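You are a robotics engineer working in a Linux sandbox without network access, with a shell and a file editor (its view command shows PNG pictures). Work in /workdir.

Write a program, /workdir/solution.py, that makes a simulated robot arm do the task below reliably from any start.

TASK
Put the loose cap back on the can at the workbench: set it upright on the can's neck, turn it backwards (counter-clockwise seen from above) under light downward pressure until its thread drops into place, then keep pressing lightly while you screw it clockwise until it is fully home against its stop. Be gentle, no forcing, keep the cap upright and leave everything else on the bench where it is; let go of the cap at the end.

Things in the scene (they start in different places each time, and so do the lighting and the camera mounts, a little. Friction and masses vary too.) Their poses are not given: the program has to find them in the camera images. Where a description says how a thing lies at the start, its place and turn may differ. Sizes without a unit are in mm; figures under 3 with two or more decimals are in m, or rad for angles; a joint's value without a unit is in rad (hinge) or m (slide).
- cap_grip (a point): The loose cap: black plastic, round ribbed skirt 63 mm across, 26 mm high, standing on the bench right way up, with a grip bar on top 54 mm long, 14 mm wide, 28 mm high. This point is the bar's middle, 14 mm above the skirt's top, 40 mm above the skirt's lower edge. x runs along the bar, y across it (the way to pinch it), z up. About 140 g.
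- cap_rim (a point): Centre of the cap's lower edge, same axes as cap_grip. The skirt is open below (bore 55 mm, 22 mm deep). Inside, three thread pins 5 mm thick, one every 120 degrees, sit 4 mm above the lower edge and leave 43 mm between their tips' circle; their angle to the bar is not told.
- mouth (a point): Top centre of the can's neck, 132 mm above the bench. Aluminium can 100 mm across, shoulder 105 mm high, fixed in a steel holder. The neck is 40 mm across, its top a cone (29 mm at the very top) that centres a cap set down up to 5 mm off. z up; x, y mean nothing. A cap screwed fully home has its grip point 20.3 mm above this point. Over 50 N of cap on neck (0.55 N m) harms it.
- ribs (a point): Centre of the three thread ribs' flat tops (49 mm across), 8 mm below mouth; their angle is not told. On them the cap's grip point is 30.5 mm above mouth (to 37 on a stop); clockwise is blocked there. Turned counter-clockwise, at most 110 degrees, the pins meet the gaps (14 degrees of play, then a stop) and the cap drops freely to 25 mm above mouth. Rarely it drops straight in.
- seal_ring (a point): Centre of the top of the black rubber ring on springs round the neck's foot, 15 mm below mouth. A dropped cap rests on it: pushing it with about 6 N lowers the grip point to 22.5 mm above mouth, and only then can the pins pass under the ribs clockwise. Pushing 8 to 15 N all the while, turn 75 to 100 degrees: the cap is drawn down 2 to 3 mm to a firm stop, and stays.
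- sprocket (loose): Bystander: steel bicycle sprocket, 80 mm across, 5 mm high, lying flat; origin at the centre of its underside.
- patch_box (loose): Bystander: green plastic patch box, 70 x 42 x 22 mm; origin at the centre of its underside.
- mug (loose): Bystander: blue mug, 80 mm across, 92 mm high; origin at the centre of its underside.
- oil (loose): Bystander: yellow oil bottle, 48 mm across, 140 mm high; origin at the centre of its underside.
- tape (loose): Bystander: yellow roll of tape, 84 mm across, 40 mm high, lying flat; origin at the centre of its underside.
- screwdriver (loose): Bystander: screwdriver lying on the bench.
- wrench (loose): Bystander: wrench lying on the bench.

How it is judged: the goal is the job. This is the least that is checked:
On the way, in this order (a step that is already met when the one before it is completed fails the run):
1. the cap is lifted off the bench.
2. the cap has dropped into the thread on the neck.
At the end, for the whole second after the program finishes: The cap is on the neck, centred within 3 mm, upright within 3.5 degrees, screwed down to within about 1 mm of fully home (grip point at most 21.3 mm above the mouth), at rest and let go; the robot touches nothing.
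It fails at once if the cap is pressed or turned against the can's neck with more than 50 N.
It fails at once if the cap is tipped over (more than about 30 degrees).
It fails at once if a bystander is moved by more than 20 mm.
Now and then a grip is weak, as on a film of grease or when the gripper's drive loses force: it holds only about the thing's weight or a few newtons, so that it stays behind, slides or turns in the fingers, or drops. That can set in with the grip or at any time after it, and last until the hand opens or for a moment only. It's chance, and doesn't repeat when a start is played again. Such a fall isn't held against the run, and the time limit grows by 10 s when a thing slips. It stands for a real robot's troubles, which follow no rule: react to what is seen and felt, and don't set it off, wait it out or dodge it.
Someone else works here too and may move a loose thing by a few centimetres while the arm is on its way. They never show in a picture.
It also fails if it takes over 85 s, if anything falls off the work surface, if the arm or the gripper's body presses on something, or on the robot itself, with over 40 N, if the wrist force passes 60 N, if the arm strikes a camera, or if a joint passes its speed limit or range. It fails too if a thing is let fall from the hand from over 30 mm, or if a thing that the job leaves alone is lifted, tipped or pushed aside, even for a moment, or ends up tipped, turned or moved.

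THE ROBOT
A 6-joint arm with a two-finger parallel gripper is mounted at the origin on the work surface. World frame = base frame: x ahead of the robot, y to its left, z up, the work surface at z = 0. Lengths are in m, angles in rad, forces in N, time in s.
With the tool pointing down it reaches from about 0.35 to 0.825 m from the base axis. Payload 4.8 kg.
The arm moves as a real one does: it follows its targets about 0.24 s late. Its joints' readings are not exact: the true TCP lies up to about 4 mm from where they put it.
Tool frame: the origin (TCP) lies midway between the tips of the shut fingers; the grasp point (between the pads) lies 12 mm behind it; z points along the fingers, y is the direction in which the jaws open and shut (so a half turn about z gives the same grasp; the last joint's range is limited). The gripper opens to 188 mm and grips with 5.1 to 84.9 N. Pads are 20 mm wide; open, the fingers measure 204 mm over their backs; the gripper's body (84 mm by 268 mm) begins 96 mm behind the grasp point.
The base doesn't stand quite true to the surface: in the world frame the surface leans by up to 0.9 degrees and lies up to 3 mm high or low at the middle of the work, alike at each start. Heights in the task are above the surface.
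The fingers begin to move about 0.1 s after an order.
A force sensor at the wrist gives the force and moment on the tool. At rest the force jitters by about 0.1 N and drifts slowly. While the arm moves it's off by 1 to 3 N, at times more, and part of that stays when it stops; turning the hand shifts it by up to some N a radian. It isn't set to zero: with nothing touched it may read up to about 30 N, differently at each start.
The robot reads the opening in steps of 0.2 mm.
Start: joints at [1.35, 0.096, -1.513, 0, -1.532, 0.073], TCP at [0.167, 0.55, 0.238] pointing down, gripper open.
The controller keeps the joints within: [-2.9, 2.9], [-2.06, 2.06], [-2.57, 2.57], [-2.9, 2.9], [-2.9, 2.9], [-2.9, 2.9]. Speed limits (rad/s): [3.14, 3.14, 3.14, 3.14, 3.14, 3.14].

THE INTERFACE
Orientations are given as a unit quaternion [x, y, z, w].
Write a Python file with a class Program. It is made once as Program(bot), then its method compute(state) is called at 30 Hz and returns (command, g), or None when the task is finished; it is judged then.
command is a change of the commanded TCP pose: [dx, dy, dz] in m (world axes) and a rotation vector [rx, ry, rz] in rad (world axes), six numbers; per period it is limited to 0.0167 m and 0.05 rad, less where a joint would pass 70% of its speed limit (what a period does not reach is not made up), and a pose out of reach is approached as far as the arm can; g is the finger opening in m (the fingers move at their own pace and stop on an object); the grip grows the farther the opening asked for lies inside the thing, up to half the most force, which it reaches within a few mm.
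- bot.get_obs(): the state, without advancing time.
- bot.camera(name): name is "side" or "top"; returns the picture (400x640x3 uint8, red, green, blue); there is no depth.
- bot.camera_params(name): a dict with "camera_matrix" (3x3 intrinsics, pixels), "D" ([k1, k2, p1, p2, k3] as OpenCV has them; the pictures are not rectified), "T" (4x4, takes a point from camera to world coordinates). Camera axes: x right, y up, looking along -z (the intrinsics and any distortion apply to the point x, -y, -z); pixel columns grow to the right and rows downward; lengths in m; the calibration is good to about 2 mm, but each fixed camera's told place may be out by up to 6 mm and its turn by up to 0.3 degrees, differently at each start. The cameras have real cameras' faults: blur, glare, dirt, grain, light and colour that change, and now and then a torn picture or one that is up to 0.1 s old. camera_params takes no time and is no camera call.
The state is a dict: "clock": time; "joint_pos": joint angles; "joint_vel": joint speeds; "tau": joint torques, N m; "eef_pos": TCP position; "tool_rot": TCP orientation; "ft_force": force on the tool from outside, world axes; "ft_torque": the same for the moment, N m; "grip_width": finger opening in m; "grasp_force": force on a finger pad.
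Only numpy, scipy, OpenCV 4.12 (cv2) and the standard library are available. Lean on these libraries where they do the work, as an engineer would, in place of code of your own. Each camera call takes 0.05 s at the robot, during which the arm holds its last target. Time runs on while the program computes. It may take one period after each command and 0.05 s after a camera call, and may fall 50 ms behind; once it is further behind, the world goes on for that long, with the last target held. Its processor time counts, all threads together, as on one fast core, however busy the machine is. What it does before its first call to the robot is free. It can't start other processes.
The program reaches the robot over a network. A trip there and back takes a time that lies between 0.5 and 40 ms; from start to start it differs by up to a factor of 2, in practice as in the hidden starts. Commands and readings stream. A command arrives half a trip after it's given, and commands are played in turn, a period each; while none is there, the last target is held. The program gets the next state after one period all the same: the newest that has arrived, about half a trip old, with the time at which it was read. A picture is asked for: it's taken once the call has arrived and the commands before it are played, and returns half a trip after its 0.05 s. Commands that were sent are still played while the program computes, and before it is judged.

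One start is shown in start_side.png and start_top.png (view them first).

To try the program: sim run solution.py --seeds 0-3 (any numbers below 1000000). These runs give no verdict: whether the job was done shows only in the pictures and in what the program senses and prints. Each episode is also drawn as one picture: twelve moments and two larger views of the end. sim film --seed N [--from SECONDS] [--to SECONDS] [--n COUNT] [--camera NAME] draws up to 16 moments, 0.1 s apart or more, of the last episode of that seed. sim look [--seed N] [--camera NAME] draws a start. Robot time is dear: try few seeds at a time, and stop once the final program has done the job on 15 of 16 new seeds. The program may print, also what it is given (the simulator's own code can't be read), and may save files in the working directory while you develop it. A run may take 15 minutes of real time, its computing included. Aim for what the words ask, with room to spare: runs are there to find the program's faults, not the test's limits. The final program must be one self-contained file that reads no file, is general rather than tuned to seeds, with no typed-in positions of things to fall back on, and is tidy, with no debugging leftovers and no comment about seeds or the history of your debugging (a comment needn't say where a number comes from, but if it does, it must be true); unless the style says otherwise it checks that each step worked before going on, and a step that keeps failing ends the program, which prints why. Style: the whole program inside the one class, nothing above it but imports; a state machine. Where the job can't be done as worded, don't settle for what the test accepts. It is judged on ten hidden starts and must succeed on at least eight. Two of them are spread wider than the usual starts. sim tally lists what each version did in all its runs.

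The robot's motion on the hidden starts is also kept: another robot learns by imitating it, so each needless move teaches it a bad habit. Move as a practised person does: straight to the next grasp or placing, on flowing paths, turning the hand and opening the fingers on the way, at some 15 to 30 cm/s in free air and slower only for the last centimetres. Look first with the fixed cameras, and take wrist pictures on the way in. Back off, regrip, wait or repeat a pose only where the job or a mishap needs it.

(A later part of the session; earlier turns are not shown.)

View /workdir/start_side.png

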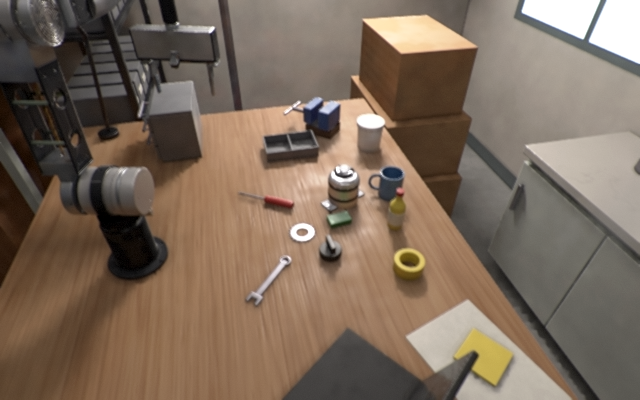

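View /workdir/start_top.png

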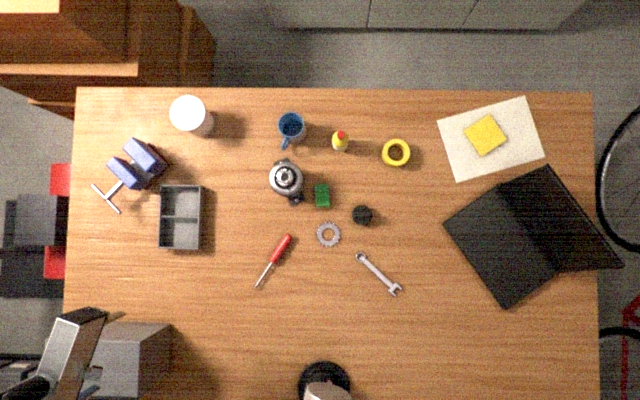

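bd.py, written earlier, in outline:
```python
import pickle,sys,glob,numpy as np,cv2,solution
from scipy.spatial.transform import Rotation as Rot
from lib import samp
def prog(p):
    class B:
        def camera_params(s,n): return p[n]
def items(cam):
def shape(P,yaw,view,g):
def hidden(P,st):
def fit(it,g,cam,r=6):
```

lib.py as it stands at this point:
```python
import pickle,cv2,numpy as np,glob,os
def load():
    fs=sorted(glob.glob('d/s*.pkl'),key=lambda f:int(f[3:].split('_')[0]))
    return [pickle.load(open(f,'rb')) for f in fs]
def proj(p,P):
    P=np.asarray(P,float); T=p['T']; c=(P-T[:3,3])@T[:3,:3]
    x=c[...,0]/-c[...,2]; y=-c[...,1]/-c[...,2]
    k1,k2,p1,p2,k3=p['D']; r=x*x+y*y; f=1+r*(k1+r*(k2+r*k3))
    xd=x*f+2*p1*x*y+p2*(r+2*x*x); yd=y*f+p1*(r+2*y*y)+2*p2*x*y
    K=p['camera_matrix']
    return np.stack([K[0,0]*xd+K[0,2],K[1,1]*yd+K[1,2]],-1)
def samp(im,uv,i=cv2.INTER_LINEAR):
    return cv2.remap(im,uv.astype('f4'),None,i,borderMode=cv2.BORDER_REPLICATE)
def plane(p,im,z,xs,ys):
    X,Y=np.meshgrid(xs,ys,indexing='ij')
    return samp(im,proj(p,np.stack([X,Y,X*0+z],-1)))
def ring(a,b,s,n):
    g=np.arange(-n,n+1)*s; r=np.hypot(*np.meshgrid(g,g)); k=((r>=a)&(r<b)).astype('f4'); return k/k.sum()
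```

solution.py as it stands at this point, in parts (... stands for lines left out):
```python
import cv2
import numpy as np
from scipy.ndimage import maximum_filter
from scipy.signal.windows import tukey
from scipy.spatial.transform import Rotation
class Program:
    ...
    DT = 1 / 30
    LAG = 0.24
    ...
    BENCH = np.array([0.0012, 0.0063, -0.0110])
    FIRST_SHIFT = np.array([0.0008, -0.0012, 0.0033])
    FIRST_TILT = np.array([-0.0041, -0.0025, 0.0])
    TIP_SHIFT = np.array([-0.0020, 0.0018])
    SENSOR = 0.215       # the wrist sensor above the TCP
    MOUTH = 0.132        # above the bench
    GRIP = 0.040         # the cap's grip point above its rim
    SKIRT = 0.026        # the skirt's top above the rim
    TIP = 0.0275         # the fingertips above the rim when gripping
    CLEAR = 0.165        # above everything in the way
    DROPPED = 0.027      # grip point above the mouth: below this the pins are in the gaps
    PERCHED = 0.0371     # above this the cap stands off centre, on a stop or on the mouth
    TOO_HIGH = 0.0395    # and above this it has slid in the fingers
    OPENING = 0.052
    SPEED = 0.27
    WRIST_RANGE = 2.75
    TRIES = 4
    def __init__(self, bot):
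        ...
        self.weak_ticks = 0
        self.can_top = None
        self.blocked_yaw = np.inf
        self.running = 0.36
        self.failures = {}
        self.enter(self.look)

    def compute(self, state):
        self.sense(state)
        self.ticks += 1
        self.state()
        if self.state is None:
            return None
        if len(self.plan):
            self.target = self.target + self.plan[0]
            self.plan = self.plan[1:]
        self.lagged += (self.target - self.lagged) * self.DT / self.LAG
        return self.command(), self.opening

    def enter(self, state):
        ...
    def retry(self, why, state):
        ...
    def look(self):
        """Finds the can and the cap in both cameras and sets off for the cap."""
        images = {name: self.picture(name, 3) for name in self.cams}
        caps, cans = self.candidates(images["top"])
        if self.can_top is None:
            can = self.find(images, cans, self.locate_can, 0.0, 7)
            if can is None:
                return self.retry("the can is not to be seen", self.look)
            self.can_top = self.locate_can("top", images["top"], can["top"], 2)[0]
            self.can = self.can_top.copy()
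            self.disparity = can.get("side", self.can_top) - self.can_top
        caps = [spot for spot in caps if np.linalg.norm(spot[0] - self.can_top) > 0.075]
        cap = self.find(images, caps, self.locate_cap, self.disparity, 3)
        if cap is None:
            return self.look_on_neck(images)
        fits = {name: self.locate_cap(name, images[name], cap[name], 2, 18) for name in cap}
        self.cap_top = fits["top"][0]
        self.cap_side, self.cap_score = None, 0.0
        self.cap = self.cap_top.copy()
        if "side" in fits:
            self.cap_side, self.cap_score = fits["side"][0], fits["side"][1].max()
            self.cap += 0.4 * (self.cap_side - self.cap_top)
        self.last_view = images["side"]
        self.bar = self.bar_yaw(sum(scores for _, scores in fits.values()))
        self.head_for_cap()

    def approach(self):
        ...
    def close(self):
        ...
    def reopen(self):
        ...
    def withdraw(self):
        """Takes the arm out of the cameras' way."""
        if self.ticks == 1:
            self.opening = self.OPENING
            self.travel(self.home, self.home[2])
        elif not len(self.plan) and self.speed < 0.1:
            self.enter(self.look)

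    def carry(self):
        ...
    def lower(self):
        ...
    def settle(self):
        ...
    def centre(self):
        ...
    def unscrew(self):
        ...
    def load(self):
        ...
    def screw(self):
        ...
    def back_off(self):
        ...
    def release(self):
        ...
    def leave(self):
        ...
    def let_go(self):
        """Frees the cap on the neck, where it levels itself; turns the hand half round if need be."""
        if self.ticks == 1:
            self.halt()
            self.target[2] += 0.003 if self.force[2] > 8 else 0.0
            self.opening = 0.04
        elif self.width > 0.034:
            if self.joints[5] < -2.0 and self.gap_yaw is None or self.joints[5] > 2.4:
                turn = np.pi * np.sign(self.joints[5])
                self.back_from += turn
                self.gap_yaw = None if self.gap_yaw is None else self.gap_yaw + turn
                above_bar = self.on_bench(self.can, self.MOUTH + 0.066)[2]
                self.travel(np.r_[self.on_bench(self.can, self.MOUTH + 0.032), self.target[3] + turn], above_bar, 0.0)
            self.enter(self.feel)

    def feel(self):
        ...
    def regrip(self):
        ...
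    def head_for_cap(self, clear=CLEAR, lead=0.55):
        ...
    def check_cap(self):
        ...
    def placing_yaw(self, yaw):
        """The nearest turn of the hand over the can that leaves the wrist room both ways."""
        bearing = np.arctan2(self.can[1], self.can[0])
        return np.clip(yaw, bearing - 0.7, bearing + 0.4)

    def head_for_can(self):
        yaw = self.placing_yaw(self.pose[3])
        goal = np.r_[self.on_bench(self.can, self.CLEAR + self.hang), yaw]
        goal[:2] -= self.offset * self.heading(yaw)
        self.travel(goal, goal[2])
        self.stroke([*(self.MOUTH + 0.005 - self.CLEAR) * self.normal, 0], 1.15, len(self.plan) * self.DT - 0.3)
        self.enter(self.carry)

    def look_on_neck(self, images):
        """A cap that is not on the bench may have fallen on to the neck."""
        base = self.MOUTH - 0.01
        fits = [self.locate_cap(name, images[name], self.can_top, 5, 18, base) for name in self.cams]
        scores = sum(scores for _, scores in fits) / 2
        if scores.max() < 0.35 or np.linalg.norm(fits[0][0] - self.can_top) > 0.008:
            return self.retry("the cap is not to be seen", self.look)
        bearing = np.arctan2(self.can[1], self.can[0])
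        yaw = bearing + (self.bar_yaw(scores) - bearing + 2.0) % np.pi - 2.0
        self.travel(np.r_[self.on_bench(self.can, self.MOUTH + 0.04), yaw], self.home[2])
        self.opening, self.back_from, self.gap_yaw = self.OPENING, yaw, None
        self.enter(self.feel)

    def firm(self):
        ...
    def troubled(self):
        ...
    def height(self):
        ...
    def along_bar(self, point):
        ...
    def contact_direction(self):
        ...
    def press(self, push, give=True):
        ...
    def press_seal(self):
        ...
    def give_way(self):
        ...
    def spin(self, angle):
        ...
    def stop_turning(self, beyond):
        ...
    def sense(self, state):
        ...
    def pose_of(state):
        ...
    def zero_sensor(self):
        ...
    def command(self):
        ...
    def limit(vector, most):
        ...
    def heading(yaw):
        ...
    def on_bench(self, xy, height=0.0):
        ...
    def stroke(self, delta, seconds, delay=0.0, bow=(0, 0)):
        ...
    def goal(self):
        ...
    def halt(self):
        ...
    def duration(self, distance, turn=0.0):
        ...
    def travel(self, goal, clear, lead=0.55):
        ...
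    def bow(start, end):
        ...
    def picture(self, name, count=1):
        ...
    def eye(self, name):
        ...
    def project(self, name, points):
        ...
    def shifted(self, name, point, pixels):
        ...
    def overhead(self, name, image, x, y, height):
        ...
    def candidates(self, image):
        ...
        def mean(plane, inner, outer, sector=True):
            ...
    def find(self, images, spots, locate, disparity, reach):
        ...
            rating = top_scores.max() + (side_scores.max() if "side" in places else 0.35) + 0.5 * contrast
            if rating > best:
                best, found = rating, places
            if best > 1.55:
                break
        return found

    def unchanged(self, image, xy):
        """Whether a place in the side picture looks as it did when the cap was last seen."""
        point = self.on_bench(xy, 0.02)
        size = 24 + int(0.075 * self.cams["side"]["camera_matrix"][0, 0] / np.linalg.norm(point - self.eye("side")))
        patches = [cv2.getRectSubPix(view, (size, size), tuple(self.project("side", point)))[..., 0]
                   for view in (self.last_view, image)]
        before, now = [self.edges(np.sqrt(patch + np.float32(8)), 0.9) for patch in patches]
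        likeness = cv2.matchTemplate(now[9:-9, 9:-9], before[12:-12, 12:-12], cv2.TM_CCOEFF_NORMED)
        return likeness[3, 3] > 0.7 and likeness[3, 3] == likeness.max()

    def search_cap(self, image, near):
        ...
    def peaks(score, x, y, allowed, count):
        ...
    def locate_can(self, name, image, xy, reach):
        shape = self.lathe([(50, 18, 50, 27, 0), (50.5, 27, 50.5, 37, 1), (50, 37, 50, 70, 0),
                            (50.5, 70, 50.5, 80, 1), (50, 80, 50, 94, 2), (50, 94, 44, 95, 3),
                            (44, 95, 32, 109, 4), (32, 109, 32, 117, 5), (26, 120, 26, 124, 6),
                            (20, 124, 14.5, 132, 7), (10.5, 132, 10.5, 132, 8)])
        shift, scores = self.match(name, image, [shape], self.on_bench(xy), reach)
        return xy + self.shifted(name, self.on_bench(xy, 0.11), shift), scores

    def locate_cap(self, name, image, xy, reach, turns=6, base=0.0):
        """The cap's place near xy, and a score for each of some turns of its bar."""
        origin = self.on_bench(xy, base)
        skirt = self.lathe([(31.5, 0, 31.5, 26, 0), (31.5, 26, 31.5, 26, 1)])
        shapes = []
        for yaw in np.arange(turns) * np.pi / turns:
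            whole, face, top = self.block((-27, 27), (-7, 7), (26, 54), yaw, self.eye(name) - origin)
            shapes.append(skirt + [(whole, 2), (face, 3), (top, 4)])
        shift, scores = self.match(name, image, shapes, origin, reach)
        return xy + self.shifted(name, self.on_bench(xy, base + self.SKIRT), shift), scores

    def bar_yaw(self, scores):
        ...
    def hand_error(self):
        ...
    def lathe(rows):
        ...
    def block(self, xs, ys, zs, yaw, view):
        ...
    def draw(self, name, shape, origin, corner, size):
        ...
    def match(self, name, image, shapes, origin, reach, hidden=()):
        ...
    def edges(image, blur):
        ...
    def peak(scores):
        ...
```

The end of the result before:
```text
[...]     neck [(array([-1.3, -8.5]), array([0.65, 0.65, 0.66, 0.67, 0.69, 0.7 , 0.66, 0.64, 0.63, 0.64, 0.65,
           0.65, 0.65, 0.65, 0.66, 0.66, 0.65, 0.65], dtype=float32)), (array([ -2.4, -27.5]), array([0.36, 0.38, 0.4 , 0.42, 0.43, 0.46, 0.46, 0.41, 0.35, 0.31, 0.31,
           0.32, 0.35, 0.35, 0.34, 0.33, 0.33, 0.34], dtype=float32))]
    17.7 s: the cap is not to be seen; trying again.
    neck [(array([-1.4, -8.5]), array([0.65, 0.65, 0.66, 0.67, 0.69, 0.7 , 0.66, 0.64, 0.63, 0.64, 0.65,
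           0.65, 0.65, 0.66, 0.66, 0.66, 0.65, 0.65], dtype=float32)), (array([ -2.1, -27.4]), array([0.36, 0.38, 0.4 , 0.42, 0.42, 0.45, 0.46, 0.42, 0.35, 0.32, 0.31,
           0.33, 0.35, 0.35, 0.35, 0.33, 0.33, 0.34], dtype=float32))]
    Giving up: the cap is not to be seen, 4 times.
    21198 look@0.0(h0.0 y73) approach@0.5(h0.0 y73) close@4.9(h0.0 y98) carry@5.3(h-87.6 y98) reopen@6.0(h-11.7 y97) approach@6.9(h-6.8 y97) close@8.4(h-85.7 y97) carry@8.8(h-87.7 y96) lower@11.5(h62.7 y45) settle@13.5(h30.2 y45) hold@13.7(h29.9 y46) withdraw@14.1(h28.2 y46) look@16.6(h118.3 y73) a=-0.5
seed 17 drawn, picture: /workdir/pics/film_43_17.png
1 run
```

```bash
cd /workdir; export OMP_NUM_THREADS=1 OPENBLAS_NUM_THREADS=1; cat > t3.py <<'E'
from bd import *
from lib import load
d=pickle.load(open(sorted(glob.glob('r/*_21198.pkl'))[-1],'rb')); P=prog(d['p']); o=[]
for st,c,ob,pose,im,h in [x for x in d['pics'] if x[0]=='look'][:4]:
    u=P.project(c,P.on_bench(d['v']['can_top'],.132)); g=(np.arange(400)-199.5)/7
    r=samp(im,np.stack(np.meshgrid(g+u[0],g+u[1]),-1),cv2.INTER_CUBIC); cv2.circle(r,(200,200),2,(255,0,0)); o.append(r)
    print(c,P.locate_can(c,im,d['v']['can_top'],3)[1])
cv2.imwrite('v.png',np.hstack(o)[...,::-1])
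for k,d in enumerate(load()):
    P=prog(d['p']); im=np.median(d['im']['top'][:3],0).astype('u1'); r=[]
    for xy,s in P.candidates(im)[0][:2]:
        x,y=np.meshgrid(*[c+np.arange(-.06,.06,.004) for c in xy],indexing='ij'); I=np.log(cv2.GaussianBlur(P.overhead('top',im,x,y,.026),(0,0),1.5)+10); t=I[...,0]-I[...,2]
        r.append((round(float(P.locate_cap('top',im,xy,4)[1].max()),2),round(float(t.min()),2),round(float((t<-.1).mean()*14400)),round(float((t<-.35).mean()*14400))))
    print(k,r)
E
python3 t3.py
```

View /workdir/v.png

```text
top [0.72]
side [0.65]
top [0.63]
side [0.61]
0 [(0.75, -0.04, 0, 0), (0.27, -0.17, 944, 0)]
1 [(0.81, -0.13, 976, 0), (0.25, -0.28, 1808, 0)]
2 [(0.7, 0.06, 0, 0), (0.29, -0.16, 800, 0)]
3 [(0.71, -0.33, 2096, 0), (0.17, -0.19, 2528, 0)]
4 [(0.69, -0.01, 0, 0), (0.3, -0.2, 1280, 0)]
5 [(0.6, -0.03, 0, 0), (0.28, -0.16, 864, 0)]
6 [(0.46, 0.01, 0, 0), (0.32, -0.18, 1056, 0)]
7 [(0.61, -0.05, 0, 0), (0.21, -0.2, 1136, 0)]
8 [(0.73, 0.03, 0, 0), (0.33, -0.19, 1184, 0)]
9 [(0.58, -0.06, 0, 0), (0.28, -0.17, 1216, 0)]
10 [(0.34, -0.15, 1056, 0), (0.53, -0.04, 0, 0)]
11 [(0.75, -0.04, 0, 0), (0.24, -0.2, 1296, 0)]
12 [(0.64, 0.01, 0, 0), (0.26, -0.18, 1072, 0)]
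13 [(0.23, -0.21, 1504, 0), (0.62, -0.16, 1136, 0)]
14 [(0.7, -0.04, 0, 0), (0.28, -0.15, 896, 0)]
15 [(0.28, -0.18, 1280, 0), (0.63, -0.12, 192, 0)]
16 [(0.58, 0.04, 0, 0), (0.32, -0.13, 704, 0)]
17 [(0.74, -0.02, 0, 0), (0.25, -0.21, 1408, 0)]
18 [(0.7, -0.03, 0, 0), (0.29, -0.2, 1328, 0)]
19 [(0.66, -0.0, 0, 0), (0.3, -0.2, 1200, 0)]
```

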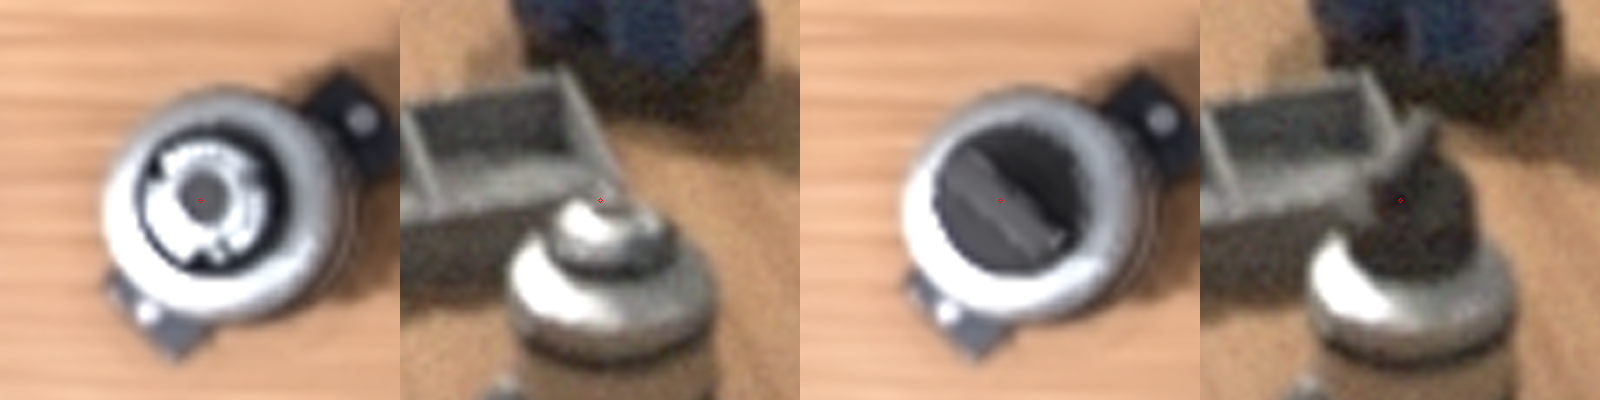

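```bash
cd /workdir; export OMP_NUM_THREADS=1 OPENBLAS_NUM_THREADS=1; python3 - <<'E'
s=open('solution.py').read()
def rep(a,b):
    global s
    assert s.count(a)==1,a
    s=s.replace(a,b)
def between(a,b,new):
    global s
    i=s.index(a); j=s.index(b,i); s=s[:i]+new+s[j:]
rep("""        caps = [spot for spot in caps if np.linalg.norm(spot[0] - self.can_top) > 0.075]
""","""            self.bare_shine = self.neck_shine(images["top"])
        elif self.neck_shine(images["top"]) < 0.6 * self.bare_shine:
            return self.head_for_neck(images)
""")
rep("            return self.look_on_neck(images)\n","""            return self.retry("the cap is not to be seen", self.look)\n""")
between("    def look_on_neck(","        bearing = np.arctan2(self.can[1], self.can[0])\n        yaw = bearing +",'''    def head_for_neck(self, images):
        """Goes for a cap that has come to lie on the neck."""
        scores = sum(self.locate_cap(name, images[name], self.can_top, 4, 18, self.MOUTH - 0.01)[1]
                     for name in self.cams)
''')
rep("self.travel(self.home, self.home[2])","self.travel(self.home, self.home[2], 0.15)")
rep("    def unchanged(",'''    def neck_shine(self, image):
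        """How bright the can's neck is against its shoulder in the top picture; a cap darkens it."""
        x, y = np.meshgrid(*[np.arange(-0.046, 0.046, 0.002)] * 2, indexing="ij")
        grey = self.overhead("top", image, x + self.can_top[0], y + self.can_top[1], 0.12).mean(axis=2)
        radius = np.hypot(x, y)
        return grey[abs(radius - 0.016) < 0.004].mean() / grey[abs(radius - 0.041) < 0.004].mean()

    def unchanged(''')
rep("reach, turns=6, base","reach, turns=8, base")
rep("""            self.opening = 0.04
""","""            self.opening = 0.044
""")
rep("elif self.width > 0.034:","elif self.width > 0.036:")
open('solution.py','w').write(s)
s=open('inj.py').read()
a=s.index("    def look_on_neck"); b=s.index("    def compute")
s=s[:a]+s[b:]
s=s.replace("    n=0\n","    n=1\n")
open('inj.py','w').write(s)
E
python3 stress.py; cat solution.py wrap.py inj.py > dev2.py; sim run dev2.py --seeds 17; sed -n 60,135p solution.py
```

```text
9 bright {'the cap is not to be seen': 1}
9 false cap approach [0.51666188 0.44060572]
10 bright {'the cap is not to be seen': 1}
15 bright [3.3 0.1 1.4]
120 0.7256392189434596 2.0029807090759277
seed 17: ran (29.35 s, 0.32 s of it while the program computed)
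  peaks (forces smoothed over 0.04 s; joint_speed as a share of its limit): {'wrist_N': 10.53, 'joint_speed': 0.34}
  printed:
    check 4.0 True 0.97 0.97; hand close [-7.3  4.6] 0.59 yaw 98
    hand carry [-7.7  2.1] 0.48 yaw 45
    25.2 s: the grip has gone weak; trying again.
    The cap is screwed home.
    tau -0.17..0.49  Fscrew 6.1..9.5 Fz -6.0..9.8 Flat 4.0 minpinch 13
    21198 look@0.0(h0.0 y73) approach@0.5(h0.0 y73) close@5.0(h0.0 y98) carry@5.3(h-87.6 y98) lower@8.0(h63.1 y45) settle@10.1(h30.1 y45) hold@10.3(h29.8 y46) withdraw@10.6(h28.6 y46) look@13.6(h118.1 y73) feel@14.1(h116.4 y73) regrip@20.0(h20.6 y57) settle@20.4(h21.6 y57) load@20.4(h21.7 y57) screw@20.7(h21.2 y57) let_go@25.2(h19.2 y-33) feel@25.5(h19.6 y-34) regrip@25.7(h19.5 y-34) settle@26.0(h19.6 y-34) load@26.0(h19.6 y-34) screw@26.0(h19.6 y-34) release@26.7(h19.1 y-36) leave@27.2(h22.8 y-36) a=-0.5
seed 17 drawn, picture: /workdir/pics/film_44_17.png
1 run

    def compute(self, state):
        self.sense(state)
        self.ticks += 1
        self.state()
        if self.state is None:
            return None
        if len(self.plan):
            self.target = self.target + self.plan[0]
            self.plan = self.plan[1:]
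        self.lagged += (self.target - self.lagged) * self.DT / self.LAG
        return self.command(), self.opening

    def enter(self, state):
        self.state, self.ticks = state, 0

    def retry(self, why, state):
        """Counts a failure and goes on in a state, or ends the program if it keeps failing."""
        self.failures[why] = self.failures.get(why, 0) + 1
        if self.failures[why] >= self.TRIES:
            print(f"Giving up: {why}, {self.TRIES} times.")
            state = None
        else:
            print(f"{self.clock:.1f} s: {why}; trying again.")
        self.enter(state)

    # ---------------------------------------------------------------- states

    def look(self):
        """Finds the can and the cap in both cameras and sets off for the cap."""
        images = {name: self.picture(name, 3) for name in self.cams}
        caps, cans = self.candidates(images["top"])
        if self.can_top is None:
            can = self.find(images, cans, self.locate_can, 0.0, 7)
            if can is None:
                return self.retry("the can is not to be seen", self.look)
            self.can_top = self.locate_can("top", images["top"], can["top"], 2)[0]
            self.can = self.can_top.copy()
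            self.disparity = can.get("side", self.can_top) - self.can_top
            self.bare_shine = self.neck_shine(images["top"])
        elif self.neck_shine(images["top"]) < 0.6 * self.bare_shine:
            return self.head_for_neck(images)
        cap = self.find(images, caps, self.locate_cap, self.disparity, 3)
        if cap is None:
            return self.retry("the cap is not to be seen", self.look)
        fits = {name: self.locate_cap(name, images[name], cap[name], 2, 18) for name in cap}
        self.cap_top = fits["top"][0]
        self.cap_side, self.cap_score = None, 0.0
        self.cap = self.cap_top.copy()
        if "side" in fits:
            self.cap_side, self.cap_score = fits["side"][0], fits["side"][1].max()
            self.cap += 0.4 * (self.cap_side - self.cap_top)
        self.last_view = images["side"]
        self.bar = self.bar_yaw(sum(scores for _, scores in fits.values()))
        self.head_for_cap()

    def approach(self):
        """Comes down round the bar, checking on the way that the cap is still there."""
        above = self.pose[2] - self.on_bench(self.cap)[2]
        if not self.checked and above < 0.128 and np.linalg.norm(self.pose[:2] - self.cap) < 0.05:
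            self.checked = True
            self.check_cap()
        elif self.ticks > 8 and above > self.TIP + 0.004 and self.force[2] > (7 if above < 0.07 else 14):
            self.halt()
            self.retry("the fingers came down on something", self.withdraw)
        elif above > 0.07:
            self.zero_sensor()
        elif not len(self.plan) and (above < self.TIP + 0.003 or self.speed < 0.002):
            self.enter(self.close)

    def close(self):
        """Grips the bar; meanwhile the top camera shows where the hand stands over the cap."""
        self.opening = 0.0
        if self.ticks == 4:
            error = self.hand_error()
            self.camera_error = self.cap_top - self.cap if error is None else error
```

```bash
cd /workdir; sed -n '1,60p;135,500p' solution.py; awk 'length>120{print FILENAME": "FNR}' solution.py; python3 - <<'E'
import pickle,glob,numpy as np
np.set_printoptions(precision=1,suppress=True)
for f in sorted(glob.glob('/workdir/r/*.pkl'))[6:]:
    L=pickle.load(open(f,'rb'))['log']; A=np.array([l['f'] for l in L if l['state']=='lower' and l['h']>.04]); B=np.array([l['f'] for l in L if l['state']=='approach' and l['clock']>1.5]); 
    print(f[-9:],A[:,2].max().round(1),A[-8:].mean(0),'appr',B[:,2].max().round(1),'cpu',sorted([(round(l['cpu'],3),l['state']) for l in L if l['state']!='look'])[-2:])
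E
```

```text
import cv2
import numpy as np
from scipy.ndimage import maximum_filter
from scipy.signal.windows import tukey
from scipy.spatial.transform import Rotation


class Program:
    """Puts the cap back on the can. A state machine: each state is a method, run once a period.

    look -> approach -> close -> carry -> lower -> settle -> load -> screw -> release -> leave,
    where settle goes by way of centre and unscrew until the thread has dropped in.
    After a mishap: reopen or withdraw on the bench; back_off, let_go -> feel -> regrip on the neck.

    A pose is (x, y, z, yaw) of the TCP as the arm reads it; yaw is the direction
    of the tool's x axis, which lies along the bar of a held cap.
    """

    DT = 1 / 30
    LAG = 0.24
    # The robot's calibration, as measured: the bench plane z = BENCH . (1, x, y); how far the
    # controller's first target lies from the first reading; and how far (outwards, leftwards)
    # the fingertips stand from where the picture of the gripper's body puts them.
    BENCH = np.array([0.0012, 0.0063, -0.0110])
    FIRST_SHIFT = np.array([0.0008, -0.0012, 0.0033])
    FIRST_TILT = np.array([-0.0041, -0.0025, 0.0])
    TIP_SHIFT = np.array([-0.0020, 0.0018])
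    SENSOR = 0.215       # the wrist sensor above the TCP

    MOUTH = 0.132        # above the bench
    GRIP = 0.040         # the cap's grip point above its rim
    SKIRT = 0.026        # the skirt's top above the rim
    TIP = 0.0275         # the fingertips above the rim when gripping
    CLEAR = 0.165        # above everything in the way
    DROPPED = 0.027      # grip point above the mouth: below this the pins are in the gaps
    PERCHED = 0.0371     # above this the cap stands off centre, on a stop or on the mouth
    TOO_HIGH = 0.0395    # and above this it has slid in the fingers
    OPENING = 0.052
    SPEED = 0.27
    WRIST_RANGE = 2.75
    TRIES = 4

    def __init__(self, bot):
        cv2.setNumThreads(1)
        self.bot = bot
        self.normal = np.array([-self.BENCH[1], -self.BENCH[2], 1.0])
        self.lean = Rotation.align_vectors([self.normal], [[0, 0, 1]])[0]
        self.cams = {name: bot.camera_params(name) for name in ("top", "side")}
        self.target = None
        self.plan = np.zeros((0, 4))
        self.opening = 0.188
        self.wrenches = []
        self.tare = np.zeros(3)
        self.weak_ticks = 0
        self.can_top = None
        self.blocked_yaw = np.inf
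        self.running = 0.36
        self.failures = {}
        self.enter(self.look)

            self.camera_error = self.cap_top - self.cap if error is None else error
        elif self.ticks > 4 and self.firm():
            self.hang = self.pose[2] - self.on_bench(self.pose)[2]
            self.offset = self.along_bar(self.on_bench(self.cap_top - self.camera_error, self.hang))
            self.can = self.can_top - self.camera_error
            self.head_for_can()
        elif self.ticks > 16 and 0.012 < self.width < 0.0155:
            self.retry("the grip on the bar is weak", self.reopen)
        elif self.ticks > 24:
            self.retry("the fingers missed the bar", self.withdraw)

    def reopen(self):
        """Opens the hand and takes the bar anew, coming down again if the hand has left it behind."""
        self.opening = self.OPENING
        if self.width > 0.035 and not len(self.plan):
            above = self.pose[2] - self.on_bench(self.cap)[2]
            if above < self.TIP + 0.003:
                self.enter(self.close)
            elif above > 0.105 and self.ticks > 10:
                self.head_for_cap(self.target[2])
            elif self.target[2] < 0.115:
                self.stroke([0, 0, 0.125 - self.target[2], 0], 0.6)

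    def withdraw(self):
        """Takes the arm out of the cameras' way."""
        if self.ticks == 1:
            self.opening = self.OPENING
            self.travel(self.home, self.home[2], 0.15)
        elif not len(self.plan) and self.speed < 0.1:
            self.enter(self.look)

    def carry(self):
        """Takes the cap over the neck; as the hand slows there, the top camera corrects the aim."""
        if self.width < 0.008:
            self.halt()
            near = np.linalg.norm(self.pose[:2] - self.cap) < 0.04
            self.retry("the cap slipped out of the fingers", self.reopen if near else self.withdraw)
        elif np.linalg.norm(self.pose[:2] - self.goal()[:2]) < 0.004 and self.speed < 0.04:
            self.zero_sensor()
            error = self.hand_error()
            if error is not None and np.linalg.norm(error - self.camera_error) < 0.012:
                move = 0.6 * (self.camera_error - error)
                self.can = self.can + move
                self.stroke([*move, 0, 0], 0.3)
            self.back_from, self.gap_yaw = self.pose[3], None
            self.enter(self.lower)

    def lower(self):
        """Sets the cap down until it touches."""
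        if self.width < 0.008:
            self.retry("the cap fell on to the neck", self.let_go)
        elif self.force[2] > 3.0 or self.height() < 0.029:
            self.plan = np.zeros((0, 4))
            self.target[2] = self.lagged[2] = max(self.target[2], self.pose[2] - 0.002)
            self.untouched = np.mean(self.wrenches[:6], axis=0)
            self.enter(self.settle)
        elif len(self.plan) < 5:
            self.target[:3] -= 0.011 * self.DT * self.normal

    def settle(self):
        """Lets the cap sink as far as it will under light pressure."""
        if self.troubled():
            return
        self.press(6.5 if self.height() > 0.029 else 11.0)
        if self.height() < self.DROPPED:
            if self.gap_yaw is None:
                self.gap_yaw = self.pose[3]
            self.offset += 0.5 * (self.along_bar(self.on_bench(self.can, self.MOUTH)) - self.offset)
            self.enter(self.load)
        elif self.ticks > 5 and self.force[2] > 4.5 and self.speed < 0.003:
            self.level = self.height()
            if self.level > self.PERCHED and self.untouched is not None:
                self.towards = self.contact_direction()
                self.enter(self.centre)
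            elif self.level > self.TOO_HIGH:
                self.retry("the cap sits too high", self.let_go)
            else:
                self.enter(self.unscrew)
            self.untouched = None
        elif self.ticks > 150:
            self.retry("the cap does not come to rest", self.let_go)

    def centre(self):
        """Slides a perched cap towards the side it rests on, until it goes down over the neck."""
        if self.troubled():
            return
        self.press(5.0, give=False)
        self.target[:2] += 0.009 * self.DT * self.towards
        if self.force[2] < 2.0 or self.height() < self.level - 0.001:
            self.target[:2] = self.lagged[:2] = self.pose[:2] + 0.002 * self.towards
            self.enter(self.settle)
        elif self.force[:2] @ self.towards < -8.0 or self.ticks > 60:
            self.target[:2] = self.lagged[:2] = self.pose[:2]
            self.enter(self.settle)

    def unscrew(self):
        """Turns backwards under light pressure until the cap gives way downwards."""
        if self.troubled():
            return
        self.press(6.0)
        # Between the ribs' and the stops' heights the cap is off centre, and may meet a stop unwarned.
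        rate = min(0.12 * self.ticks, 0.3 if 0.0312 < self.level < 0.036 else 0.6)
        self.spin(rate * self.DT)
        if self.force[2] < 2.0 or self.height() < self.level - 0.001:
            self.stop_turning(0.11 * rate)
            self.enter(self.settle)
        elif self.torque < -0.32:
            self.stop_turning(0.0)
            if abs(self.pose[3] - self.blocked_yaw) < 0.06:
                self.retry("the cap is blocked backwards", self.let_go)
            else:
                self.enter(self.settle)
            self.blocked_yaw = self.pose[3]
        elif self.pose[3] - self.back_from > 2.3 or self.joints[5] < -self.WRIST_RANGE:
            self.stop_turning(0.0)
            self.back_from = self.pose[3]
            self.retry("the thread does not drop in", self.let_go)

    def load(self):
        """Presses the dropped cap on to the seal."""
        if self.troubled():
            return
        self.press_seal()
        if self.force[2] > 7.0 or self.force[2] > 5.0 and self.height() < 0.0215:
            self.enter(self.screw)
        elif self.ticks > 120:
            self.retry("the seal does not push back", self.let_go)

    def screw(self):
        """Turns clockwise under pressure, slowly where the stop may be, until the torque jumps."""
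        if self.troubled():
            return
        self.press_seal()
        rate = np.interp(self.gap_yaw - self.target[3], [0.1, 0.35, 1.1, 1.37], [0.35, 0.75, 0.75, 0.12])
        if self.height() > 0.023:
            rate = 0.12
        self.spin(-min(0.12 * self.ticks, rate) * self.DT)
        if self.ticks > 12:
            self.running = min(self.running + 0.08 * np.clip(self.torque - self.running, -0.04, 0.04), 0.46)
        turned = self.gap_yaw - self.pose[3]
        if self.torque > self.running + (0.085 if turned > 1.15 else 0.14):
            self.stop_turning(0.0)
            if turned > 1.15 and self.height() < 0.0245:
                self.enter(self.release)
            else:
                self.retry("the cap stops short of home", self.back_off)
        elif turned > 2.2:
            self.stop_turning(0.0)
            self.gap_yaw = None
            self.retry("the cap meets no stop", self.let_go)
        elif self.joints[5] > self.WRIST_RANGE:
            self.stop_turning(0.0)
            self.retry("the wrist is at its end", self.let_go)

    def back_off(self):
        """Turns a blocked cap back a little, then lets it find its own seat."""
        if self.ticks < 12 and self.torque > -0.32:
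            self.spin(0.2 * self.DT)
        elif self.ticks > 18:
            self.enter(self.let_go)

    def release(self):
        """Takes the pressure off and opens the hand."""
        if self.ticks == 1:
            self.stroke([0, 0, self.pose[2] + 0.008 - self.target[2], 0], 0.1)
        elif self.width > 0.018:
            self.stroke([0, 0, 0.065, 0], 0.65)
            self.enter(self.leave)
        elif self.ticks > 75:
            self.retry("the hand does not open", self.release)
        elif self.force[2] < 5.0 or self.ticks > 11:
            self.opening = self.OPENING

    def leave(self):
        if not len(self.plan) and self.speed < 0.05:
            print("The cap is screwed home.")
            self.enter(None)

    def let_go(self):
        """Frees the cap on the neck, where it levels itself; turns the hand half round if need be."""
        if self.ticks == 1:
            self.halt()
            self.target[2] += 0.003 if self.force[2] > 8 else 0.0
            self.opening = 0.044
        elif self.width > 0.036:
            if self.joints[5] < -2.0 and self.gap_yaw is None or self.joints[5] > 2.4:
                turn = np.pi * np.sign(self.joints[5])
                self.back_from += turn
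                self.gap_yaw = None if self.gap_yaw is None else self.gap_yaw + turn
                above_bar = self.on_bench(self.can, self.MOUTH + 0.066)[2]
                self.travel(np.r_[self.on_bench(self.can, self.MOUTH + 0.032), self.target[3] + turn], above_bar, 0.0)
            self.enter(self.feel)

    def feel(self):
        """Brings the open fingers down on the skirt, which tells how high the cap is."""
        if len(self.plan):
            self.zero_sensor()
        elif self.force[2] > 4.0 and self.ticks > 4:
            self.target[2] = max(self.target[2], self.pose[2] - 0.001)
            self.opening = 0.0
            self.enter(self.regrip)
        elif self.pose[2] < self.on_bench(self.can, self.MOUTH + 0.001)[2]:
            self.retry("the cap is not on the neck", self.withdraw)
        else:
            self.target[2] -= 0.01 * self.DT

    def regrip(self):
        if self.ticks > 4 and self.firm():
            self.hang = self.SKIRT
            self.offset = self.along_bar(self.on_bench(self.can, self.MOUTH))
            self.untouched = None
            self.enter(self.settle)
        elif self.ticks > 24 and self.width < 0.008:
            self.retry("the cap is not on the neck", self.withdraw)
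        elif self.ticks > 24:
            self.retry("no firm grip on the neck", self.let_go)

    # ---------------------------------------------------------------- steps that states share

    def head_for_cap(self, clear=CLEAR, lead=0.55):
        yaws = self.bar + np.pi * np.arange(-2, 3)
        yaws = yaws[np.abs(np.arctan2(self.cap[1], self.cap[0]) - yaws) < self.WRIST_RANGE]
        weight = 0.8 if np.linalg.norm(self.pose[:2] - self.cap) > 0.15 else 3.0
        yaw = min(yaws, key=lambda yaw: weight * abs(yaw - self.target[3]) + abs(yaw - self.placing_yaw(yaw)))
        self.travel(np.r_[self.on_bench(self.cap, self.TIP + 0.028), yaw], clear, lead)
        self.stroke([0, 0, -0.028, 0], 0.85, len(self.plan) * self.DT - 0.45)
        self.opening, self.checked = self.OPENING, False
        self.enter(self.approach)

    def check_cap(self):
        """Follows the cap in the side camera if it is no longer where it was."""
        if self.cap_side is None:
            return
        image = self.picture("side")
        if self.unchanged(image, self.cap_side):
            return
        place, scores = self.locate_cap("side", image, self.search_cap(image, self.cap_side), 2, 18)
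        if scores.max() < 0.65 * self.cap_score:
            self.halt()
            return self.retry("the cap is gone from its place", self.withdraw)
        move = place - self.cap_side
        bar = self.bar_yaw(scores)
        if np.linalg.norm(move) < 0.003 and abs(np.sin(bar - self.bar)) < 0.2:
            return
        print(f"{self.clock:.1f} s: the cap has moved by {1000 * np.linalg.norm(move):.0f} mm.")
        self.cap_side, self.cap_top, self.cap = place, self.cap_top + move, self.cap + move
        self.bar, self.last_view = bar, image
        self.plan = np.zeros((0, 4))
        self.head_for_cap(max(self.target[2], self.on_bench(self.cap, 0.07)[2]), 0.3)
        self.checked = True

    def placing_yaw(self, yaw):
        """The nearest turn of the hand over the can that leaves the wrist room both ways."""
        bearing = np.arctan2(self.can[1], self.can[0])
        return np.clip(yaw, bearing - 0.7, bearing + 0.4)

    def head_for_can(self):
        yaw = self.placing_yaw(self.pose[3])
        goal = np.r_[self.on_bench(self.can, self.CLEAR + self.hang), yaw]
        goal[:2] -= self.offset * self.heading(yaw)
        self.travel(goal, goal[2])
        self.stroke([*(self.MOUTH + 0.005 - self.CLEAR) * self.normal, 0], 1.15, len(self.plan) * self.DT - 0.3)
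        self.enter(self.carry)

    def head_for_neck(self, images):
        """Goes for a cap that has come to lie on the neck."""
        scores = sum(self.locate_cap(name, images[name], self.can_top, 4, 18, self.MOUTH - 0.01)[1]
                     for name in self.cams)
        bearing = np.arctan2(self.can[1], self.can[0])
        yaw = bearing + (self.bar_yaw(scores) - bearing + 2.0) % np.pi - 2.0
        self.travel(np.r_[self.on_bench(self.can, self.MOUTH + 0.04), yaw], self.home[2])
        self.opening, self.back_from, self.gap_yaw = self.OPENING, yaw, None
        self.enter(self.feel)

    def firm(self):
        return self.pinch > 25 and 0.012 < self.width < 0.0155

    def troubled(self):
        """Leaves the present state on the neck if the grip fails or the cap jams."""
        if self.weak_ticks > 4:
            self.retry("the grip has gone weak", self.let_go)
        elif np.linalg.norm(self.force) > 28:
            self.retry("the cap jams on the neck", self.let_go)
        else:
            return False
        return True

    def height(self):
        """The held cap's grip point above the mouth."""
        return self.pose[2] - self.hang + self.GRIP - self.on_bench(self.can, self.MOUTH)[2]

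    def along_bar(self, point):
        """How far a point lies from the TCP in the bar's direction."""
        return (point[:2] - self.pose[:2]) @ self.heading(self.pose[3])

    def contact_direction(self):
        """From the cap's axis towards the point it rests on, by the moment that came with the touch."""
        fx, fy, fz, mx, my, _ = np.mean(self.wrenches[-4:], axis=0) - self.untouched
        arm = self.SENSOR + self.hang
        point = np.array([-my - arm * fx, mx - arm * fy]) / fz - self.offset * self.heading(self.pose[3])
        return point / np.linalg.norm(point)

    def press(self, push, give=True):
        """Pushes down with a force, allowing for the move that is still under way."""
        down = self.force[2] + 2500.0 * (self.lagged[2] - self.target[2])
        excess = down - np.clip(down, push, push + 3.0)
        self.target[2] += np.clip(0.003 * excess, -0.012, 0.012) * self.DT
        if give:
            self.give_way()

    def press_seal(self):
        """Holds the springy seal down with 8 to 11 N, without driving the cap against the mouth."""
        lead = self.pose[2] - self.target[2]
        push = np.interp(self.height() - lead, [0.0185, 0.0198, 0.0208], [6.5, 8.4, 11.0])
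        down = self.force[2] + 1000.0 * max(lead, -0.002)
        excess = down - np.clip(down, push, 13.0)
        self.target[2] += np.clip(0.004 * excess, -0.013, 0.013) * self.DT
        self.give_way()

    def give_way(self):
        """Lets the neck lead the cap sideways."""
        force = self.force[:2] - self.limit(self.force[:2], 1.2) + 2500.0 * (self.lagged - self.target)[:2]
        self.target[:2] += self.limit(0.0016 * force, 0.008) * self.DT

    def spin(self, angle):
        """Turns the hand about the cap's own axis."""
        yaw = self.target[3]
        move = self.offset * (self.heading(yaw) - self.heading(yaw + angle))
        self.target[:2] += move
        self.lagged[:2] += move
        self.target[3] += angle

    def stop_turning(self, beyond):
        self.spin(self.pose[3] + beyond - self.target[3])

    # ---------------------------------------------------------------- sensing and moving

    def sense(self, state):
        self.joints = np.asarray(state["joint_pos"])
        pose = self.pose_of(state)
        if self.target is None:
            self.target = pose + np.r_[self.FIRST_SHIFT, 0]
            self.home, self.lagged = self.target.copy(), self.target.copy()
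            self.sent = (self.target[:3].copy(),
                         Rotation.from_rotvec(self.FIRST_TILT) * Rotation.from_quat(state["tool_rot"]))
            self.speed = 0.0
        elif state["clock"] > self.clock:
            self.speed = np.linalg.norm(pose[:3] - self.pose[:3]) / (state["clock"] - self.clock)
        self.pose, self.clock = pose, state["clock"]
        self.width, self.pinch = state["grip_width"], state["grasp_force"]
        self.weak_ticks = 0 if self.firm() else self.weak_ticks + 1
        self.wrenches = self.wrenches[-14:] + [np.r_[state["ft_force"], state["ft_torque"]]]
        self.force = np.mean(self.wrenches[-2:], axis=0)[:3] - self.tare
        # The last joint's torque (clockwise, with its own friction) does not drift as the hand turns.
        self.torque = state["tau"][5]

    @staticmethod
    def pose_of(state):
        x_axis = Rotation.from_quat(state["tool_rot"]).apply([1, 0, 0])
        yaw = np.arctan2(x_axis[1], x_axis[0])
        turns = round((state["joint_pos"][0] - state["joint_pos"][5] - yaw) / (2 * np.pi))
        return np.r_[state["eef_pos"], yaw + 2 * np.pi * turns]

    def zero_sensor(self):
        self.tare = np.median(self.wrenches[-6:], axis=0)[:3]

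_5355.pkl 0.4 [-0.2 -0.3 -0.1] appr 1.8 cpu [(0.026, 'carry'), (0.044, 'close')]
_4504.pkl 0.2 [-0.2  0.1 -0.4] appr 1.7 cpu [(0.015, 'carry'), (0.026, 'close')]
_8432.pkl 1.0 [-0.4  0.3  0.3] appr 3.8 cpu [(0.033, 'close'), (0.172, 'approach')]
6_292.pkl 0.2 [ 0.7 -0.1 -0.1] appr 1.6 cpu [(0.023, 'carry'), (0.142, 'approach')]
12606.pkl 1.1 [ 0.4 -0.1  0.4] appr 1.2 cpu [(0.015, 'carry'), (0.015, 'close')]
_6446.pkl 0.6 [ 0.7  0.5 -0.3] appr 1.1 cpu [(0.023, 'close'), (0.101, 'carry')]
1_292.pkl 0.8 [-0.5 -0.4  0.2] appr 1.7 cpu [(0.131, 'approach'), (0.132, 'close')]
_8432.pkl 0.4 [ 0.2  0.5 -0. ] appr 1.6 cpu [(0.106, 'approach'), (0.262, 'close')]
10406.pkl 0.4 [-0.3  0.5  0.3] appr 2.0 cpu [(0.028, 'carry'), (0.132, 'close')]
_6446.pkl 0.1 [ 0.1  0.8 -0.7] appr 1.6 cpu [(0.078, 'close'), (0.17, 'carry')]
_3931.pkl 0.5 [ 0.6  0.6 -0.5] appr 1.8 cpu [(0.101, 'approach'), (0.378, 'close')]
_3777.pkl 0.9 [-0.3 -0.2 -0.2] appr 1.4 cpu [(0.019, 'close'), (0.255, 'carry')]
_9192.pkl 0.7 [0.1 0.6 0.1] appr 2.0 cpu [(0.048, 'carry'), (0.099, 'approach')]
21198.pkl 0.8 [-0.1  0.2  0.3] appr 1.9 cpu [(0.102, 'carry'), (0.132, 'approach')]
21198.pkl 1.2 [-0.4 -0.4  0.3] appr 1.5 cpu [(0.042, 'close'), (0.049, 'carry')]
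```

```bash
cd /workdir; python3 - <<'E'
s=open('solution.py').read()
def rep(a,b):
    global s
    assert s.count(a)==1,a
    s=s.replace(a,b)
rep("    TRIES = 4\n","    TRIES = 5\n    PATIENCE = 25.0      # s in one state\n")
rep("""        self.state()
        if self.state is None:
""","""        if self.ticks * self.DT > self.PATIENCE:
            print(f"Giving up: the step '{self.state.__name__}' does not come to an end.")
            return None
        self.state()
        if self.state is None:
""")
rep("""        self.running = 0.36
""","""        self.running = 0.36      # N m that the last joint needs to keep the cap turning
        self.most_torque = 0.0
""")
rep("""        self.torque = state["tau"][5]
""","""        self.torque = state["tau"][5]
        self.most_torque = max(self.most_torque, abs(self.torque))
""")
rep("above > 0.105 and self.ticks > 10","above > 0.1 and self.ticks > 10")
rep("self.target[2] < 0.115:","self.target[2] < 0.12:")
rep("""            self.back_from, self.gap_yaw = self.pose[3], None
            self.enter(self.lower)""","""            self.start_on_neck(self.pose[3])
            self.enter(self.lower)""")
rep("""        self.opening, self.back_from, self.gap_yaw = self.OPENING, yaw, None
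        self.enter(self.feel)
""","""        self.start_on_neck(yaw)
        self.enter(self.feel)

    def start_on_neck(self, yaw):
        self.back_from = yaw          # where the backward turn began
        self.wary_until = -np.inf     # up to where it goes slowly
        self.blocked_yaw = np.inf     # where it last met resistance
        self.gap_yaw = None           # where the thread dropped in
        self.level = 0.0              # the height at which the cap last came to rest
""")
rep("""        self.blocked_yaw = np.inf
        self.running""","""        self.running""")
rep("""            self.level = self.height()
            if self.level > self.PERCHED""","""            if self.height() < self.level - 0.004 and self.pose[3] > self.back_from + 0.02:
                # A cap that has slid in the fingers may be in the gaps by now, with a stop close ahead.
                self.wary_until = self.pose[3] + 0.28
            self.level = self.height()
            if self.level > self.PERCHED""")
rep("""        # Between the ribs' and the stops' heights the cap is off centre, and may meet a stop unwarned.
        rate = min(0.12 * self.ticks, 0.3 if 0.0312 < self.level < 0.036 else 0.6)
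""","""        # Between the ribs' and the stops' heights the cap is off centre, and may meet a stop unwarned.
        rate = 0.15 if self.target[3] < self.wary_until else 0.3 if 0.0312 < self.level < 0.036 else 0.6
        rate = min(0.12 * self.ticks, rate)
""")
rep("""                self.back_from += turn
""","""                self.back_from += turn
                self.wary_until += turn
""")
rep("if self.force[2] > 7.0 or self.force[2] > 5.0 and self.height() < 0.0215:","if self.force[2] > 7.6:")
rep("[0.0185, 0.0198, 0.0208], [6.5, 8.4, 11.0]","[0.0198, 0.0208], [8.6, 11.0]")
rep("Holds the springy seal down with 8 to 11 N, without driving the cap against the mouth.","Holds the springy seal down with about 11 N, easing off once the cap is as low as home.")
rep("""            if turned > 1.15 and self.height() < 0.0245:
""","""            if turned > 1.15 and self.height() < 0.0245:
                print(f"{self.clock:.1f} s: at the stop after {np.degrees(turned):.0f} degrees, "
                      f"{1000 * self.height():.1f} mm above the mouth.")
""")
rep("""    def leave(self):
        if not len(self.plan) and self.speed < 0.05:
            print("The cap is screwed home.")""","""    def leave(self):
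        \"\"\"Lifts the open hand clear of the cap.\"\"\"
        if not len(self.plan) and self.speed < 0.05:
            print(f"The cap is screwed home. Most torque in the last joint: {self.most_torque:.2f} N m.")""")
rep("""    def regrip(self):
""","""    def regrip(self):
        \"\"\"Grips the bar again with the fingertips on the skirt.\"\"\"
""")
rep("""clear=CLEAR, lead=0.55):
        yaws""","""clear=CLEAR, lead=0.55):
        \"\"\"Plans the way down round the bar, by the one of its two grasps that needs less turning.\"\"\"
        yaws""")
rep("""    def head_for_can(self):
""","""    def head_for_can(self):
        \"\"\"Plans the way up, across and down to just above the mouth.\"\"\"
""")
rep("above 0.07" if False else "    TOO_HIGH = 0.0395    # and above this it has slid in the fingers","    TOO_HIGH = 0.0395    # and above this, once centred, it has slid in the fingers")
open('solution.py','w').write(s)
E
awk 'length>120{print FNR}' solution.py; sim run solution.py --seeds 100-107
```

```text
seed 100: ran (21.56 s, 0.17 s of it while the program computed)
  peaks (forces smoothed over 0.04 s; joint_speed as a share of its limit): {'wrist_N': 12.58, 'joint_speed': 0.38}
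  printed:
    18.9 s: at the stop after 89 degrees, 19.1 mm above the mouth.
    The cap is screwed home. Most torque in the last joint: 0.51 N m.
seed 101: ran (21.58 s, 0.08 s of it while the program computed)
  peaks (forces smoothed over 0.04 s; joint_speed as a share of its limit): {'wrist_N': 14.21, 'joint_speed': 0.28}
  printed:
    18.9 s: at the stop after 91 degrees, 18.6 mm above the mouth.
    The cap is screwed home. Most torque in the last joint: 0.57 N m.
seed 102: ran (20.42 s, 0.23 s of it while the program computed)
  peaks (forces smoothed over 0.04 s; joint_speed as a share of its limit): {'wrist_N': 11.08, 'joint_speed': 0.28}; upsets: ['cap was moved 26 mm at 3.3 s']
  printed:
    4.0 s: the cap has moved by 26 mm.
    17.8 s: at the stop after 102 degrees, 18.8 mm above the mouth.
    The cap is screwed home. Most torque in the last joint: 0.50 N m.
seed 103: ran (19.92 s, 0.13 s of it while the program computed)
  peaks (forces smoothed over 0.04 s; joint_speed as a share of its limit): {'wrist_N': 12.67, 'joint_speed': 0.24}; upsets: ['cap was moved 18 mm at 2.4 s']
  printed:
    3.1 s: the cap has moved by 19 mm.
    11.7 s: the cap is blocked backwards; trying again.
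    13.8 s: the cap is blocked backwards; trying again.
    14.9 s: the cap is blocked backwards; trying again.
    16.9 s: the cap is blocked backwards; trying again.
    Giving up: the cap is blocked backwards, 5 times.
seed 104: ran (22.79 s, 0.2 s of it while the program computed)
  peaks (forces smoothed over 0.04 s; joint_speed as a share of its limit): {'wrist_N': 21.77, 'joint_speed': 0.21}
  printed:
    11.8 s: the cap is blocked backwards; trying again.
    13.9 s: the cap is blocked backwards; trying again.
    15.5 s: the cap is blocked backwards; trying again.
    16.8 s: no firm grip on the neck; trying again.
    17.9 s: no firm grip on the neck; trying again.
    18.9 s: no firm grip on the neck; trying again.
    19.9 s: the cap is blocked backwards; trying again.
    Giving up: the cap is blocked backwards, 5 times.
seed 105: ran (20.78 s, 0.12 s of it while the program computed)
  peaks (forces smoothed over 0.04 s; joint_speed as a share of its limit): {'wrist_N': 12.72, 'joint_speed': 0.24}; upsets: ['cap was moved 29 mm at 3.6 s']
  printed:
    4.1 s: the cap has moved by 29 mm.
    18.1 s: at the stop after 99 degrees, 21.0 mm above the mouth.
    The cap is screwed home. Most torque in the last joint: 0.56 N m.
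seed 106: ran (22.47 s, 0.15 s of it while the program computed)
  peaks (forces smoothed over 0.04 s; joint_speed as a share of its limit): {'wrist_N': 14.22, 'joint_speed': 0.24}
  printed:
    13.9 s: the cap stops short of home; trying again.
    19.8 s: at the stop after 95 degrees, 19.0 mm above the mouth.
    The cap is screwed home. Most torque in the last joint: 0.55 N m.
seed 107: ran (20.23 s, 0.12 s of it while the program computed)
  peaks (forces smoothed over 0.04 s; joint_speed as a share of its limit): {'wrist_N': 10.51, 'joint_speed': 0.25}
  printed:
    17.6 s: at the stop after 88 degrees, 17.2 mm above the mouth.
    The cap is screwed home. Most torque in the last joint: 0.57 N m.
seed 100 drawn, picture: /workdir/pics/film_52_100.png
seed 101 drawn, picture: /workdir/pics/film_52_101.png
seed 102 drawn, picture: /workdir/pics/film_52_102.png
seed 103 drawn, picture: /workdir/pics/film_52_103.png
seed 104 drawn, picture: /workdir/pics/film_52_104.png
seed 105 drawn, picture: /workdir/pics/film_52_105.png
seed 106 drawn, picture: /workdir/pics/film_52_106.png
seed 107 drawn, picture: /workdir/pics/film_52_107.png
8 run
```

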